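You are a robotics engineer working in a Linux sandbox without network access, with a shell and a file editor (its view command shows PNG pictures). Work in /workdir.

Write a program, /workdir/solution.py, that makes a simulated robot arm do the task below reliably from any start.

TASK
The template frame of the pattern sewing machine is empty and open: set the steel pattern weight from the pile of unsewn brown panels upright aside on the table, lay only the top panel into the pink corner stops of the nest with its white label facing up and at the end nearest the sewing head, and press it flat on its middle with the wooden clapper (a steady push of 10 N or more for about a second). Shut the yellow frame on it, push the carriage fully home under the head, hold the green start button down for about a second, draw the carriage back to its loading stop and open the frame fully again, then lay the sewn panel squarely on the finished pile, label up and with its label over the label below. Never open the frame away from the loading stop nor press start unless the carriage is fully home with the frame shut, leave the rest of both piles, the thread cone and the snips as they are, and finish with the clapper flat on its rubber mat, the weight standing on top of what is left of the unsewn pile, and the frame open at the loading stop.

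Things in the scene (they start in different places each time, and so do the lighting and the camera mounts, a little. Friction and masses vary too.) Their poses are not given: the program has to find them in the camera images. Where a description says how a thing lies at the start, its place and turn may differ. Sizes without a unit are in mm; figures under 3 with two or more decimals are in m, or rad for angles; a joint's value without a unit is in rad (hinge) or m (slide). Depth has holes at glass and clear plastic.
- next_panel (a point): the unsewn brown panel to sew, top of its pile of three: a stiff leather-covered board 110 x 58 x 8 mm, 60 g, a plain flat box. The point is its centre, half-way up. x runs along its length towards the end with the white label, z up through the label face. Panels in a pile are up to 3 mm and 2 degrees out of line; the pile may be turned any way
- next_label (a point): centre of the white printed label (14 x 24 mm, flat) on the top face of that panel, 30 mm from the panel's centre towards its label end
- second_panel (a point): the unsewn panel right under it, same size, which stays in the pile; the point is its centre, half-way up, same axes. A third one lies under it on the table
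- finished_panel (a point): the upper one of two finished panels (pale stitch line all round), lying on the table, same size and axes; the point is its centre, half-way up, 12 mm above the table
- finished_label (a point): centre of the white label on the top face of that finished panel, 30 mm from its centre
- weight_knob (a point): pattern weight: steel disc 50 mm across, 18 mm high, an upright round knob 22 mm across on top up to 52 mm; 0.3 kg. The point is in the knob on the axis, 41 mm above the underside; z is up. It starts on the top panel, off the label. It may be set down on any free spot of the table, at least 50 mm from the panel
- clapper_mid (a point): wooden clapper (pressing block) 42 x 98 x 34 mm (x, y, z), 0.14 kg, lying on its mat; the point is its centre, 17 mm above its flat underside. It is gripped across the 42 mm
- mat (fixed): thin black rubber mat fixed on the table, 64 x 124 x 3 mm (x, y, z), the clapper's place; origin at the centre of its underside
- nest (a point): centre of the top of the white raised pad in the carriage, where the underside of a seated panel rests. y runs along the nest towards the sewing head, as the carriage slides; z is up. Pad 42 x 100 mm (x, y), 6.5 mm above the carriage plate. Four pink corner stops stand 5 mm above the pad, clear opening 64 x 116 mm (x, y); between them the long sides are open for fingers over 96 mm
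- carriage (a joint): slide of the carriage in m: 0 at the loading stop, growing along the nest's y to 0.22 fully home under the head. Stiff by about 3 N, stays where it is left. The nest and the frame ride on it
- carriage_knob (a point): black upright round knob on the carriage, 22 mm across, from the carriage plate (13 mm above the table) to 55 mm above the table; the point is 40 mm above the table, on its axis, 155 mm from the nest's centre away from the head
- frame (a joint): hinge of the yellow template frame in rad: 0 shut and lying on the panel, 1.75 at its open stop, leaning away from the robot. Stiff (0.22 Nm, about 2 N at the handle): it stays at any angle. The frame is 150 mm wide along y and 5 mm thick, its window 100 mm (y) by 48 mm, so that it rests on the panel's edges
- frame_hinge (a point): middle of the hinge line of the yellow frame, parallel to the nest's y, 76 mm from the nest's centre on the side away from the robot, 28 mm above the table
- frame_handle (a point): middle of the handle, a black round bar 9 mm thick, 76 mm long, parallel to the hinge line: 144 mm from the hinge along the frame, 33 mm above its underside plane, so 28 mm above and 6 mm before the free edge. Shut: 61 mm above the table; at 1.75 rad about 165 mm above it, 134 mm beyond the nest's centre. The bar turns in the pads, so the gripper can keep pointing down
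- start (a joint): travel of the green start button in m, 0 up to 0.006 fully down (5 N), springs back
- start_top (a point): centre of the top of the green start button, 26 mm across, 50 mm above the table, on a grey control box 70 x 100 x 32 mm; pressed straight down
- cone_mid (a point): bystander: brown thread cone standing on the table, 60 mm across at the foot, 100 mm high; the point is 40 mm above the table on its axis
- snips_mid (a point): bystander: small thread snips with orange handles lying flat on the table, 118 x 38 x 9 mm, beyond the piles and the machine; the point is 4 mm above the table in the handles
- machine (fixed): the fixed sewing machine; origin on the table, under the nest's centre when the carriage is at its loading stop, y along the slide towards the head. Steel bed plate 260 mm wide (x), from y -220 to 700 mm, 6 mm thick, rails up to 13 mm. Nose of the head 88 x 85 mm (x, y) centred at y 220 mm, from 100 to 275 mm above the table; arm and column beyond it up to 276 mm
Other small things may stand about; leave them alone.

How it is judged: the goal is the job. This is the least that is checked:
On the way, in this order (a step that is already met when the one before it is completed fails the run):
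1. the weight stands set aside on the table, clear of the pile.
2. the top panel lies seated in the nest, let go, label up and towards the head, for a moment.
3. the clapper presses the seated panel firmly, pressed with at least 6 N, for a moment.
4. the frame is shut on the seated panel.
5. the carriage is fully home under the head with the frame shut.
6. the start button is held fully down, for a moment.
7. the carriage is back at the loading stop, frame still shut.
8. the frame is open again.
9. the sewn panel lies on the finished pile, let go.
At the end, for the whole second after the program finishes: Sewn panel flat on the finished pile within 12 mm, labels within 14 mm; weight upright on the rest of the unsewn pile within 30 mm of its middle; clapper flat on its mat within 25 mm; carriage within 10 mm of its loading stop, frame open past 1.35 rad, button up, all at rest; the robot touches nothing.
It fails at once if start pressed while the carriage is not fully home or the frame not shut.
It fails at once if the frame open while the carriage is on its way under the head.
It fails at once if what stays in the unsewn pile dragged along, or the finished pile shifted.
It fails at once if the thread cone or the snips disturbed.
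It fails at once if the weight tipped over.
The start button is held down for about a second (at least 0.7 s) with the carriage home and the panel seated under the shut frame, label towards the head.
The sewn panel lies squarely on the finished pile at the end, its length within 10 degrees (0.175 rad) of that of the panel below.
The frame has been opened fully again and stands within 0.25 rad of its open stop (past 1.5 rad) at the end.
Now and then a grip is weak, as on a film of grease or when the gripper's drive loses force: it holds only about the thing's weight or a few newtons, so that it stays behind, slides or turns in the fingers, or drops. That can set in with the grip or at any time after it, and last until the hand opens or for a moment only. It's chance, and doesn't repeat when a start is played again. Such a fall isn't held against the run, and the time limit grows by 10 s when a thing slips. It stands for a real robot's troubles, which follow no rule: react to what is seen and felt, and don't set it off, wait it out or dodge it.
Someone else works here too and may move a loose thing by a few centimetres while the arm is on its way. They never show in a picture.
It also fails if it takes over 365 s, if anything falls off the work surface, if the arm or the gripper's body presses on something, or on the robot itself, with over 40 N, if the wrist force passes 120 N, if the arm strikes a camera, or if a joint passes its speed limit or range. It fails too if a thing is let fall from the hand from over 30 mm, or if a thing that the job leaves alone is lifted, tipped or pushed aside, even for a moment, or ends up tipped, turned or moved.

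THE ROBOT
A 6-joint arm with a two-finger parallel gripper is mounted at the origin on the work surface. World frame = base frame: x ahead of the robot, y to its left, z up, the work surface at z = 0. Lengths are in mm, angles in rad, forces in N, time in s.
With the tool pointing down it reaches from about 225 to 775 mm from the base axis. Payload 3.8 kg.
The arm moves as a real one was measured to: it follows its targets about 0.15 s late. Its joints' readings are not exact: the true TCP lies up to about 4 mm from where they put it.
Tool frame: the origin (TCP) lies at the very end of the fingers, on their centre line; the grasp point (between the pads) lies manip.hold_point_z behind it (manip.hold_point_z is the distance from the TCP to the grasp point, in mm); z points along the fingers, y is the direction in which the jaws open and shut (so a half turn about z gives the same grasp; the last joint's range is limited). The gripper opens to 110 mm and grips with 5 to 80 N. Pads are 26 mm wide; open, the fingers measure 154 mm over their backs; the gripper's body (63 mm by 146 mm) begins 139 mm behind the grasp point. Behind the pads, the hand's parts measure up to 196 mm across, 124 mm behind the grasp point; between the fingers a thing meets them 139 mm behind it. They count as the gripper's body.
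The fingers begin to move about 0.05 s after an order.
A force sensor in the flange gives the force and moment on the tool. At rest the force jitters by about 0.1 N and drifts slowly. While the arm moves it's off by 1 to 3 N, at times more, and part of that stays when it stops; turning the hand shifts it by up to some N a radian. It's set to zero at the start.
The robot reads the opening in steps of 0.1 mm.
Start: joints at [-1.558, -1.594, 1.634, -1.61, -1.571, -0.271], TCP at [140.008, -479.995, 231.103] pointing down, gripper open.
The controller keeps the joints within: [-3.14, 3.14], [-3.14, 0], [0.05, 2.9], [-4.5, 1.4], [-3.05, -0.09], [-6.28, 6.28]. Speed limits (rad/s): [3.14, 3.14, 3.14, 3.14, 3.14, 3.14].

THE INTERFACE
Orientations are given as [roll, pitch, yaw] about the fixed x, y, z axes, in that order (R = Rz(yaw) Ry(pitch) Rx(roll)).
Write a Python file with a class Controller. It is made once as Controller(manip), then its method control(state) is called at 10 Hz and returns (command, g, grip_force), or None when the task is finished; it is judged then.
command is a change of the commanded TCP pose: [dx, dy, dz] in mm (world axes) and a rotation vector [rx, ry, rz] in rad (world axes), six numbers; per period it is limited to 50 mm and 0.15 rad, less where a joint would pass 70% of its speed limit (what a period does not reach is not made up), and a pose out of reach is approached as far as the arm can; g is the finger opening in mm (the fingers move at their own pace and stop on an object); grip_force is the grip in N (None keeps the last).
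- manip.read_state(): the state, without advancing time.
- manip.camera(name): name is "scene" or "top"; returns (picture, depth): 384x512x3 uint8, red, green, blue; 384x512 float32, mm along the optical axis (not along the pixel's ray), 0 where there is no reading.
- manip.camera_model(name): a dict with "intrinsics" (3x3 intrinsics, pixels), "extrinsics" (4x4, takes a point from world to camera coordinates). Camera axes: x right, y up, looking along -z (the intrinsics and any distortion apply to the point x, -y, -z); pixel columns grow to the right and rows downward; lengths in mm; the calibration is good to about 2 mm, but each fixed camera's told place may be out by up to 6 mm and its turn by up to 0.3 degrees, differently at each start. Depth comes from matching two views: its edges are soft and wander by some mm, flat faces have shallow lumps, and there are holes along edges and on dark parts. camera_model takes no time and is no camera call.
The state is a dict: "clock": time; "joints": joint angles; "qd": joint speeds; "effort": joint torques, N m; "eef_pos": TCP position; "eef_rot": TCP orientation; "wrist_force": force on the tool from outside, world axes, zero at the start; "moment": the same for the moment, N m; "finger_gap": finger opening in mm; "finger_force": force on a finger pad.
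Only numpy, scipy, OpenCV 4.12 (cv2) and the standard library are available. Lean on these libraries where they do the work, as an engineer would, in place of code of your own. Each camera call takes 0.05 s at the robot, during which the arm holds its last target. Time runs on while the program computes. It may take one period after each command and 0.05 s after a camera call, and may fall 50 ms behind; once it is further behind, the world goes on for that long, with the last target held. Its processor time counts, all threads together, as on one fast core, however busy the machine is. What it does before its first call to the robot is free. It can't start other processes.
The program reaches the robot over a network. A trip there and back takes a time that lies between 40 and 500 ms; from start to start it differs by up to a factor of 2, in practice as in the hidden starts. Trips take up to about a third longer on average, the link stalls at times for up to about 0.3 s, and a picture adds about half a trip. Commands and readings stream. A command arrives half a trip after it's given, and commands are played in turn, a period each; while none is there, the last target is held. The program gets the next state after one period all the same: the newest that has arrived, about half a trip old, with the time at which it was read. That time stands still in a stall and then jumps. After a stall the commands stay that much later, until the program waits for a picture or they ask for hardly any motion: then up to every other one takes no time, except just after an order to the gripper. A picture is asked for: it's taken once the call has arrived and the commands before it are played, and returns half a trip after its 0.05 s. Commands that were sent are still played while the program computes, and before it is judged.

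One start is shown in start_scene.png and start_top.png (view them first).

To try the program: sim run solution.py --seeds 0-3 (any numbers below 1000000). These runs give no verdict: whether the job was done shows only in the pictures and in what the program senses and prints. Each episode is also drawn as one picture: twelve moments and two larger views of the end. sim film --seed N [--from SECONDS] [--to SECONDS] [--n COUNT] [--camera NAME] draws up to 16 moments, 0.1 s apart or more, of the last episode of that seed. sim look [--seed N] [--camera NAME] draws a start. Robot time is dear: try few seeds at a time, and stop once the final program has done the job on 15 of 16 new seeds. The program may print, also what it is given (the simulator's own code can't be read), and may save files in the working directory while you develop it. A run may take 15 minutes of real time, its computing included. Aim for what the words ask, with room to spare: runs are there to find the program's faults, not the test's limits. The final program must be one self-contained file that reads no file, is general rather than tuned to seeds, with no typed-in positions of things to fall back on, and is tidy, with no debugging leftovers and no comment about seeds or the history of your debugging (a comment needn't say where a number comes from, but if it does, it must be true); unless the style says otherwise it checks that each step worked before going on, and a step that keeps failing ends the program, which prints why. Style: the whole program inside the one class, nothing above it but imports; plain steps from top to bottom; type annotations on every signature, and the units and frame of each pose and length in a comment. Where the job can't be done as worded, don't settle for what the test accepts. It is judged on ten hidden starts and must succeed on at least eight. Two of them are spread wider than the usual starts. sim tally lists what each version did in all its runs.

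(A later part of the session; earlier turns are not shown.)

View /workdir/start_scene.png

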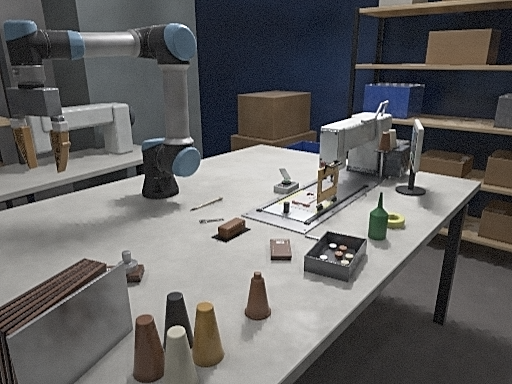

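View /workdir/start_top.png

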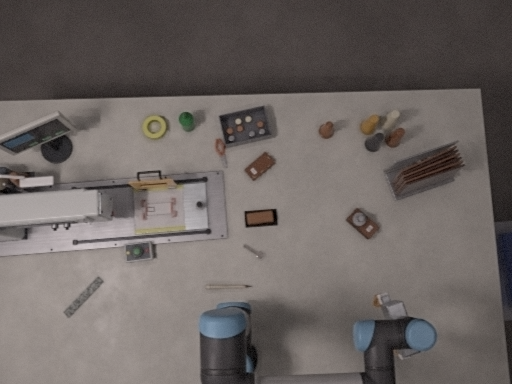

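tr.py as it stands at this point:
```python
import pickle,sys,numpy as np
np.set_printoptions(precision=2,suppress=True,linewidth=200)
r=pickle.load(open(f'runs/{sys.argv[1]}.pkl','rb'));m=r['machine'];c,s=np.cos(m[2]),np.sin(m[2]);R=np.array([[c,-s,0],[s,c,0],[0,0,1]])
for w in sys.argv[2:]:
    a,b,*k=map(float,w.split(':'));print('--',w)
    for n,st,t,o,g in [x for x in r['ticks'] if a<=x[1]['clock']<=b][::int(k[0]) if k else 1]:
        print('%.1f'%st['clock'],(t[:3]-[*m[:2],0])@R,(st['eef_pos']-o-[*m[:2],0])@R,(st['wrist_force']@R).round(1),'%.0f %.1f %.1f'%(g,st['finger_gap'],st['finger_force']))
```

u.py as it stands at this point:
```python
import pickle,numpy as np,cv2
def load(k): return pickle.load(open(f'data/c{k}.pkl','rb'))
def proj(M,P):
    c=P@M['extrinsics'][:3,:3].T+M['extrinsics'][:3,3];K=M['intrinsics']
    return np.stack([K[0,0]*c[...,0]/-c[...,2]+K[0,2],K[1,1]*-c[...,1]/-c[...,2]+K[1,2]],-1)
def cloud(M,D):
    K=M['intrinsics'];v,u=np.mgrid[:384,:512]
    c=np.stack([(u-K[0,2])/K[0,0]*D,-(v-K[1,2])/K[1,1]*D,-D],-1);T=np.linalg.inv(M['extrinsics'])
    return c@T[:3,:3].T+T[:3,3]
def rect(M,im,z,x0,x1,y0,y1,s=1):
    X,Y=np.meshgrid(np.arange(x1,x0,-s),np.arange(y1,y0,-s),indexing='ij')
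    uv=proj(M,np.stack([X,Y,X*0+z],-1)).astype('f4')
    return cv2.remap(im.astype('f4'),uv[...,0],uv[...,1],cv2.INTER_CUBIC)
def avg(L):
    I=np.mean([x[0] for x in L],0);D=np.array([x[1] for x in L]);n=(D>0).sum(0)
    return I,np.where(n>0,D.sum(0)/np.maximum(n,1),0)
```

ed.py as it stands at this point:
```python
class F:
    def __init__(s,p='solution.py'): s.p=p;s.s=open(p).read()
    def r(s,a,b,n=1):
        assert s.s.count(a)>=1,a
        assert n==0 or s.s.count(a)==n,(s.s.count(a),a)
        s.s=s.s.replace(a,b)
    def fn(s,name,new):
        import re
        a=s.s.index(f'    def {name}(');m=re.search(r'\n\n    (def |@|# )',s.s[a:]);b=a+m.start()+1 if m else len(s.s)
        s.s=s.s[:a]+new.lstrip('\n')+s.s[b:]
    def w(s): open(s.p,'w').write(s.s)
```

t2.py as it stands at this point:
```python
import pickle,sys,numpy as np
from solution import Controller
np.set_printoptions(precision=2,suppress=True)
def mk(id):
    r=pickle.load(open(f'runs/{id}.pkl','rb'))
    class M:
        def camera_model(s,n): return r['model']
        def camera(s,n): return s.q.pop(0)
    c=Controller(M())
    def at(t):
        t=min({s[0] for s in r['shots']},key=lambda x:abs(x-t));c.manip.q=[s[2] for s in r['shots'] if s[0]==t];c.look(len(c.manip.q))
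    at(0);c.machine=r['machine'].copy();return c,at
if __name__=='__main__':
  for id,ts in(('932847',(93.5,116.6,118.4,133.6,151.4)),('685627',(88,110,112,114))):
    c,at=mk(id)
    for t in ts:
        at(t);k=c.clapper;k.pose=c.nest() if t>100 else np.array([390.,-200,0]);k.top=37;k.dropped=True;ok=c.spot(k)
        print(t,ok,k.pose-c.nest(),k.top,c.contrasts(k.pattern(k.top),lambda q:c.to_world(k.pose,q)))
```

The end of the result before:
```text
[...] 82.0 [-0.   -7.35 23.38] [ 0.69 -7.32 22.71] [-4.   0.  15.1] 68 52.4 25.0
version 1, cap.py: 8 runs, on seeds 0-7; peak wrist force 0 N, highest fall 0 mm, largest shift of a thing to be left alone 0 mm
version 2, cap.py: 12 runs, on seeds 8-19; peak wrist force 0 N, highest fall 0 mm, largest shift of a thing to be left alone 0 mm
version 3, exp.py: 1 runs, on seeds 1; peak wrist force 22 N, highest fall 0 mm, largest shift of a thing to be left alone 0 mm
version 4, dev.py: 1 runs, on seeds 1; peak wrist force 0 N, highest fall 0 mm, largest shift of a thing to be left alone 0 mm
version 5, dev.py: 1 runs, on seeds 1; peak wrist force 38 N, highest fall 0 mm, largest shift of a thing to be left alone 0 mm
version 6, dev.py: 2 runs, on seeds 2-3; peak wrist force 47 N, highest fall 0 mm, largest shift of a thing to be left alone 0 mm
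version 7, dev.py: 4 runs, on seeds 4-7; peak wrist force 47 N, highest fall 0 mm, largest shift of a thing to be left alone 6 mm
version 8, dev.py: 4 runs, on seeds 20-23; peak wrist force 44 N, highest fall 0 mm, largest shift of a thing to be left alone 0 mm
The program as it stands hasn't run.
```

```bash
cd /workdir; python3 tr.py 694963 204.5:208.4 | cut -c1-110; python3 tr.py 736038 198.6:201.6:2 62.8:65:2| cut -c1-110; cat > z.py <<'E'
import pickle,numpy as np,cv2
from u import rect
rows=[]
for id,ps in(('694963',((646,-179),(423,-308))),('736038',((413,-410),(664,-168))),('685627',((380,-414),(575,-123))),('932847',((654,-195),(438,-481)))):
    r=pickle.load(open(f'runs/{id}.pkl','rb'));S=r['shots'];ts=sorted({s[0] for s in S})
    row=[]
    for p in ps:
        for t in (ts[1],min(ts,key=lambda x:abs(x-(86 if id!='685627' else 79))),ts[-1]):
            I=np.mean([s[2][0] for s in S if s[0]==t],0)
            im=(rect(r['model'],I,18,p[0]-85,p[0]+85,p[1]-85,p[1]+85,.6)[...,::-1]*1.4).clip(0,255).astype('u1').copy()
            im[::28,::3]=im[::3,::28].mean()*0;im[::3,::28]=0;cv2.putText(im,f'{id} {t:.0f}',(4,14),0,.5,(0,0,255));row.append(im)
    rows.append(np.hstack(row))
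cv2.imwrite('a.png',np.vstack(rows))
E
python3 z.py
```

View /workdir/a.png

```text
-- 204.5:208.4
204.6 [ 122.61 -476.67   20.5 ] [ 122.52 -476.62   23.48] [ 3.1 -2.2 -0.8] 38 53.1 25.0
204.6 [ 122.61 -476.67   20.  ] [ 122.52 -476.63   22.88] [ 3.  -1.9 -0.6] 38 53.1 25.0
204.7 [ 122.61 -476.67   19.5 ] [ 122.55 -476.64   22.29] [ 3.2 -2.1 -0.6] 38 53.1 25.0
204.8 [ 122.61 -476.67   19.  ] [ 122.55 -476.63   21.72] [ 3.1 -2.  -0.5] 38 53.1 25.0
204.9 [ 122.61 -476.67   18.5 ] [ 122.55 -476.63   21.26] [ 3.  -2.  -0.8] 38 53.1 25.0
205.0 [ 122.61 -476.67   18.  ] [ 122.55 -476.64   20.75] [ 3.3 -1.9 -0.9] 38 53.1 25.0
205.1 [ 122.61 -476.67   17.5 ] [ 122.55 -476.64   20.26] [ 3.4 -1.7 -0.9] 38 53.1 25.0
205.2 [ 122.61 -476.67   17.  ] [ 122.55 -476.63   19.75] [ 3.3 -1.4 -0.9] 38 53.1 25.0
205.3 [ 122.61 -476.67   16.5 ] [ 122.55 -476.64   19.26] [ 3.7 -1.6 -1. ] 38 53.1 25.0
205.4 [ 122.61 -476.67   16.  ] [ 122.54 -476.64   18.75] [ 3.7 -2.4 -0.7] 38 53.1 25.0
205.6 [ 122.61 -476.67   15.5 ] [ 122.64 -476.66   18.38] [ 2.4 -1.7  3.5] 38 53.3 25.0
205.6 [ 122.61 -476.67   15.5 ] [ 122.75 -476.71   18.21] [ 1.9 -1.4  5.9] 38 53.3 25.0
205.7 [ 122.61 -476.67   15.5 ] [ 122.91 -476.78   18.02] [ 1.2 -1.1  9.5] 38 53.4 25.0
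205.8 [ 122.61 -476.67   15.5 ] [ 122.69 -476.71   17.  ] [ 3.6 -2.6  0.8] 38 56.7 5.3
205.9 [ 122.61 -476.67   15.5 ] [ 122.65 -476.69   16.42] [ 3.3 -2.8  1. ] 38 56.8 5.1
206.0 [ 122.61 -476.67   15.5 ] [ 122.64 -476.69   16.03] [ 3.1 -2.8  1.5] 38 56.9 5.2
206.1 [ 122.61 -476.67   15.5 ] [ 122.69 -476.7    15.75] [ 2.8 -2.3  2.5] 38 57.1 5.1
206.2 [ 122.61 -476.67   15.  ] [ 122.71 -476.71   15.69] [ 2.7 -2.2  2.3] 38 57.1 5.1
206.3 [ 122.61 -476.67   14.5 ] [ 122.72 -476.71   15.69] [ 2.9 -2.3  2.5] 38 57.1 5.1
206.4 [ 122.61 -476.67   14.  ] [ 122.73 -476.78   15.69] [ 2.7 -2.5  1.9] 38 54.2 25.4
206.5 [ 122.61 -476.67   13.5 ] [ 122.73 -476.78   15.67] [ 2.5 -2.9  2.4] 38 54.2 25.4
206.7 [ 122.61 -476.67   13.5 ] [ 122.78 -476.81   15.54] [ 2.  -2.6  5.6] 38 54.2 25.6
206.7 [ 122.61 -476.67   13.5 ] [ 122.87 -476.86   15.42] [ 0.7 -1.9  8.5] 38 54.2 25.7
206.8 [ 122.61 -476.67   13.5 ] [ 123.   -476.9    15.22] [-0.3 -1.1 12.6] 38 54.2 26.0
206.9 [ 122.61 -476.67   13.5 ] [ 123.11 -476.95   15.09] [-1.6 -0.7 16.4] 38 54.2 26.2
207.0 [ 122.61 -476.67   13.5 ] [ 123.16 -476.97   15.03] [-2.  -0.1 17.1] 38 54.2 26.3
207.2 [ 122.61 -476.67   13.5 ] [ 123.19 -476.97   15.01] [-2.2 -0.3 17.3] 38 54.2 26.3
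207.2 [ 122.61 -476.67   13.5 ] [ 123.26 -477.     15.03] [-1.  -0.6 17. ] 38 54.2 26.3
207.3 [ 122.61 -476.67   13.5 ] [ 123.27 -477.     15.03] [-1.3 -0.7 16.9] 38 54.2 26.3
207.4 [ 122.61 -476.67   15.77] [ 123.26 -477.01   15.03] [-1.3 -0.7 16.9] 38 54.2 26.3
207.5 [ 122.61 -476.67   15.77] [ 123.25 -477.02   15.03] [-1.4 -0.4 17.3] 70 54.2 26.3
207.6 [ 122.61 -476.67   15.77] [ 123.27 -477.     15.03] [-1.3 -0.7 16.9] 70 54.2 26.3
207.8 [ 122.61 -476.67   15.77] [ 123.24 -476.99   15.11] [-0.5 -0.8 14.9] 70 54.2 26.2
207.8 [ 122.61 -476.67   15.77] [ 123.08 -476.89   15.54] [ 2.8 -1.1  3.3] 70 57.3 2.8
207.9 [ 122.61 -476.67   21.42] [ 122.75 -476.63   15.7 ] [ 3.7 -1.1  0.8] 70 68.9 0.7
208.1 [ 122.61 -476.67   36.83] [ 122.72 -476.61   15.82] [ 4.1 -1.3  0.9] 70 70.1 0.6
208.1 [ 122.61 -476.67   57.89] [ 122.69 -476.61   15.85] [ 4.  -1.3  1.1] 70 70.2 0.5
208.2 [ 122.61 -476.67   78.94] [ 122.7  -476.61   15.89] [ 4.2 -1.2  0.6] 70 70.2 0.5
208.3 [ 122.61 -476.67   94.36] [ 122.47 -476.58   17.95] [ 3.9 -2.9 -1.7] 70 70.2 0.0
-- 198.6:201.6:2
198.6 [ -87.24 -624.72   22.  ] [ -87.28 -624.65   33.65] [-3.5 -1.  -0.9] 38 53.3 25.0
198.8 [ -87.24 -624.72   21.  ] [ -87.32 -624.59   25.28] [-3.9 -1.4 -0.7] 38 53.3 25.0
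199.0 [ -87.24 -624.72   20.  ] [ -87.29 -624.64   22.96] [-3.8 -1.4 -0.7] 38 53.3 25.0
199.2 [ -87.24 -624.72   19.  ] [ -87.28 -624.65   21.86] [-3.9 -1.5 -1.1] 38 53.3 25.0
199.4 [ -87.24 -624.72   18.  ] [ -87.27 -624.66   20.87] [-4.6 -1.2 -1.1] 38 53.3 25.0
199.6 [ -87.24 -624.72   17.  ] [ -87.28 -624.67   19.92] [-4.5 -1.4 -0.5] 38 53.3 25.0
199.8 [ -87.24 -624.72   16.  ] [ -87.27 -624.67   18.87] [-4.1 -0.9 -0.8] 38 53.3 25.0
200.0 [ -87.24 -624.72   15.  ] [ -87.18 -624.78   18.06] [-4.4 -0.9  3.4] 38 53.4 25.0
200.2 [ -87.24 -624.72   15.  ] [ -86.97 -625.06   17.66] [-5.3  0.9 10.8] 38 53.5 25.0
200.4 [ -87.24 -624.72   15.  ] [ -86.71 -625.4    17.23] [-6.7  2.2 19.6] 38 53.6 25.0
200.6 [ -87.24 -624.72   15.  ] [ -86.51 -625.67   16.98] [-6.9  2.8 24.6] 38 53.8 25.0
200.8 [ -87.24 -624.72   18.17] [ -86.47 -625.72   16.96] [-6.9  2.7 25.4] 38 53.8 25.0
201.0 [ -87.24 -624.72   18.17] [ -86.53 -625.64   17.22] [-5.1  0.8 18. ] 70 53.8 25.0
201.2 [ -87.24 -624.72   23.65] [ -87.17 -624.79   17.92] [-3.9 -1.5 -0.2] 70 66.9 0.0
201.4 [ -87.24 -624.72   59.09] [ -87.25 -624.69   18.19] [-4.1 -1.2 -0.6] 70 69.7 0.0
201.6 [ -87.24 -624.72   94.52] [ -87.39 -624.52   28.23] [-3.6 -1.7 -2.1] 70 69.7 0.0
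-- 62.8:65:2
62.9 [ 148.44 -368.87   18.49] [ 148.43 -368.85   18.58] [-2.4 -3.9  0.5] 81 87.9 0.0
63.1 [ 148.44 -368.87   18.49] [ 148.43 -368.86   18.49] [-2.5 -3.6  0.2] 67 87.9 0.0
63.3 [ 148.44 -368.87   18.49] [ 148.44 -368.86   18.48] [-2.1 -3.5  0.5] 53 76.5 0.0
63.5 [ 148.44 -368.87   18.49] [ 148.44 -368.87   18.48] [-2.2 -4.   0.6] 39 62.6 0.0
63.7 [ 148.44 -368.87   18.49] [ 148.45 -368.87   18.49] [-2.3 -3.5  0.5] 38 53.4 25.0
63.9 [ 148.44 -368.87   22.34] [ 148.44 -368.87   18.48] [-2.2 -3.1  0.4] 38 53.4 25.0
64.1 [ 148.44 -368.87   32.88] [ 148.41 -368.85   18.57] [-2.1 -3.3 -0.4] 38 53.3 25.0
64.3 [ 148.44 -368.87   47.26] [ 148.32 -368.81   21.62] [-2.8 -3.  -1.9] 38 53.3 25.0
64.5 [ 148.44 -368.87   61.65] [ 148.36 -368.83   30.87] [-2.3 -2.9 -0.9] 38 53.3 25.0
64.7 [ 148.44 -368.87   72.19] [ 148.42 -368.85   44.46] [-3.  -3.9 -1.5] 38 53.3 25.0
64.9 [ 148.44 -368.87   76.04] [ 148.46 -368.88   58.21] [-1.6 -2.8 -1.6] 38 53.3 25.0
```

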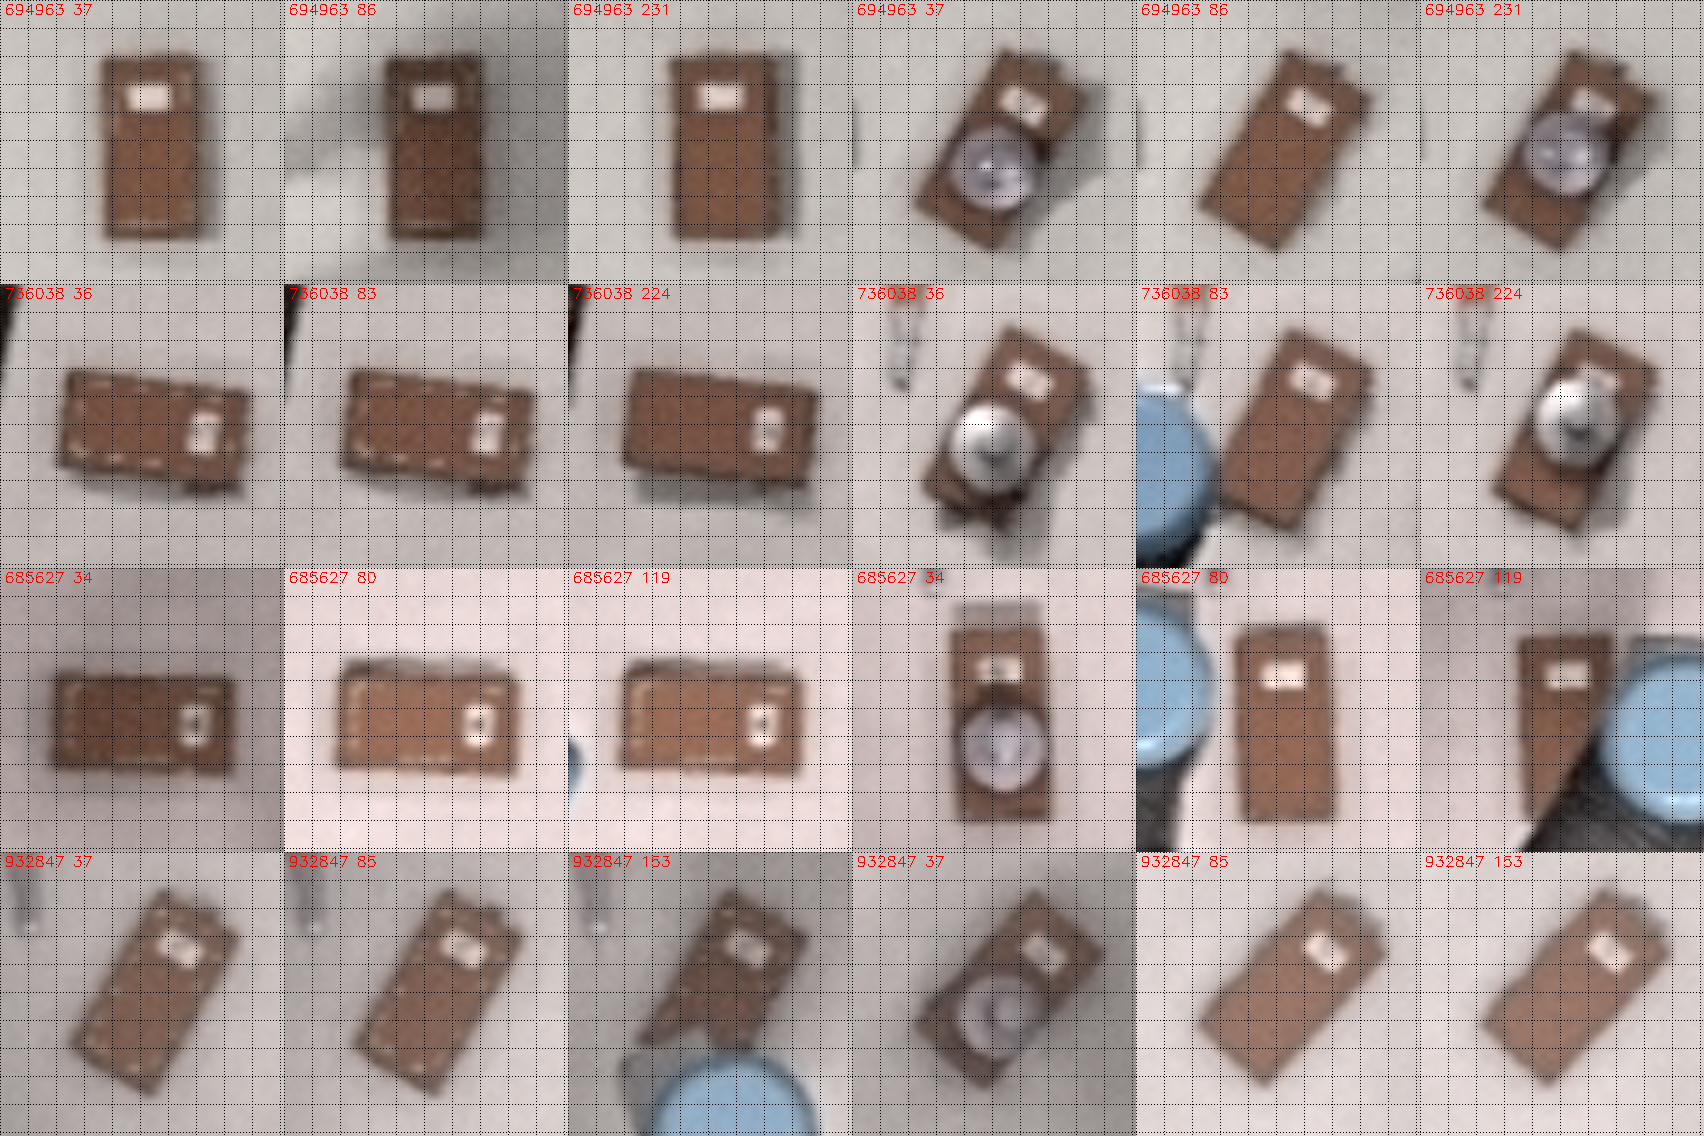

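```bash
cd /workdir; python3 - <<'E'
from ed import F
f=F()
f.r('''        if contact is not None:
            yield from self.move(z=contact[2] - 0.2)
        yield from self.release()
''','''        level = surface + tips  # mm, world: opening any lower, a fingertip could drag what lies below
        yield from self.move(z=level if contact is None else max(contact[2], level))
        yield from self.wait(0.2)
        yield from self.release()
''')
f.r("usable = (room > 45) & (radius > 330) & (radius < 700) & (grid[..., 0] > 200)","usable = (room > 45) & (radius > 330) & (radius < 700) & (grid[..., 0] > 200)\n        usable &= self.to_local(self.machine, grid)[..., 1] < self.GATE[1] - 60")
f.r("(20 if self.in_machine(thing.pose) else 30)","(20 if self.in_machine(thing.pose) else 26)")
f.w()
E
cat > inj_tail.py <<'E'


Dev = Controller
class Controller(Dev):
    PLAN={'951824':{'set the weight aside':19,'lay the panel on the finished pile':42},
          '710890':{'lay the panel into the nest':40,'open the frame':15},
          '538834':{'press the panel':36,'shut the frame':22,'push the carriage home':14},
          '866211':{'put the weight back':24,'put the clapper back':28,'lay the panel into the nest':5}}
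    cnt=0; last=None
    def control(s,st):
        r=super().control(st)
        if r is None: return r
        if s.name!=s.last: s.last=s.name; s.cnt=0
        n=s.PLAN.get(s.id,{}).get(s.name)
        if n and (s.grip_gap is not None or n<=s.cnt<n+4):
            s.cnt+=1
            if s.cnt==n: s.L('  INJECT',s.name,s.target); s.w=s.grip_gap[1]+(0 if s.held else 12)
            if n<=s.cnt<n+4: return r[0],s.w,r[2]
        return r
E
cat solution.py dev_tail.py inj_tail.py > inj.py; sim run inj.py --seeds 20-23 > runs/inj.txt; grep -E "^seed|peaks \(|INJECT|Could|Stopped|done|RECOVER|MOVED|False|Trace|Error|slides" runs/inj.txt | cut -c1-160; sim tally | tail -2
```

```text
seed 20: ran (246.96 s, 5.73 s of it while the program computed)
  peaks (forces smoothed over 0.04 s; joint_speed as a share of its limit): {'wrist_N': 29.74, 'joint_speed': 0.52}
      47.6   INJECT set the weight aside [ 528.3  -415.38   94.87    1.58]
    Could not set the weight aside: the grip was lost
      48.3   weakforce False 0.0 8.610000000000001
      50.8   spot weight True [ 510.38 -408.51    0.05] d [-58.31  -5.26] top 52.0 [1.01 0.87] MOVED
     205.9   INJECT lay the panel on the finished pile [ 582.8  -146.77   80.48    2.25]
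    Could not lay the panel on the finished pile: the grip was lost
     206.7   weakforce False 0.0 40.34400000000001
     209.3   spot panel True [ 555.15 -104.57    2.39] d [-46.82  76.39] top 20.8 [0.87 1.04 0.91] MOVED
    The job is done.
seed 21: ran (212.18 s, 4.06 s of it while the program computed)
  peaks (forces smoothed over 0.04 s; joint_speed as a share of its limit): {'wrist_N': 41.63, 'joint_speed': 0.46}
      67.8   INJECT lay the panel into the nest [425.08 -22.37  78.12   3.94]
    Could not lay the panel into the nest: the grip was lost
      68.5   weakforce False 0.0 43.542
      71.0   spot panel True [428.52 -24.73   0.77] d [  11.7  -109.21] top 13.6 [0.66 0.8  1.04] MOVED
     185.0   INJECT open the frame [478.75 278.02 124.89   4.63]
    Could not open the frame: the grip was lost
    Could not open the frame: the fingers found nothing 9 mm wide
    Could not open the frame: the fingers found nothing 9 mm wide
    Could not open the frame: the fingers found nothing 9 mm wide
    Stopped: could not open the frame in 4 attempts; in the last, the fingers found nothing 9 mm wide
seed 22: ran (276.19 s, 5.78 s of it while the program computed)
  peaks (forces smoothed over 0.04 s; joint_speed as a share of its limit): {'wrist_N': 44.57, 'joint_speed': 0.51}
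     105.8   INJECT press the panel [408.4   28.25  71.5    1.6 ]
    Could not press the panel: the grip was lost
     106.6   weakforce False 0.0 26.691000000000003
     110.0   spot clapper True [375.87  39.2    1.54] d [-92.63 -95.63] top 41.1 [1.53 0.72] MOVED
     135.3   spot clapper True [ 382.72 -271.83    1.2 ] d [ -1.72 -14.54] top 37.0 [1.69 1.01] MOVED
    Could not put the clapper back: the clapper is not on its mat
     161.1   INJECT shut the frame [459.97 157.42 125.06   1.6 ]
    Could not shut the frame: the grip was lost
     161.6   weakforce False 0.3726888354867697 23.739000000000004
     183.7   INJECT push the carriage home [483.4  131.43  33.     0.03]
    Could not push the carriage home: the grip was lost
    The job is done.
seed 23: stopped at 291.92 s: the program stopped with an error, or used up its computing time (291.92 s, 5.91 s of it while the program computed)
  peaks (forces smoothed over 0.04 s; joint_speed as a share of its limit): {'wrist_N': 38.29, 'joint_speed': 0.53}
    Traceback (most recent call last):
    OSError: [Errno 27] File too large
      66.7   INJECT lay the panel into the nest [ 578.15 -245.04   41.24    0.91]
    Could not lay the panel into the nest: the grip was lost
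      67.5   weakforce False 0.0 39.36000000000001
     127.0   INJECT put the clapper back [382.33  92.91  88.75   4.6 ]
    Could not put the clapper back: the grip was lost
     127.8   weakforce False 0.0 23.985000000000003
     130.2   spot clapper True [313.49 103.91   1.51] d [-78.53 136.44] top 40.7 [1.49 1.19] MOVED
     243.8   INJECT put the weight back [ 582.86 -222.04   89.23    2.21]
    Could not put the weight back: the grip was lost
     244.6   weakforce False 0.0 4.797
     247.1   spot weight False [ 578.55 -244.48   -0.03] d [0. 0.] top 51.9 [0.09 0.12] 
     248.9   spot weight True [ 515.77 -173.93   -0.04] d [-62.78  70.54] top 53.1 [0.97 1.08] MOVED
    Could not put the weight back: the fingers get no firm grip
    Could not put the weight back: the fingers get no firm grip
    Could not put the weight back: the fingers get no firm grip
    Stopped: could not put the weight back in 4 attempts; in the last, the fingers get no firm grip
seed 20 drawn, picture: /workdir/pics/film_37_20.png
seed 21 drawn, picture: /workdir/pics/film_37_21.png
seed 22 drawn, picture: /workdir/pics/film_37_22.png
seed 23 drawn, picture: /workdir/pics/film_37_23.png
version 9, inj.py: 4 runs, on seeds 20-23; peak wrist force 45 N, highest fall 50 mm, largest shift of a thing to be left alone 24 mm
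The program as it stands hasn't run.
```

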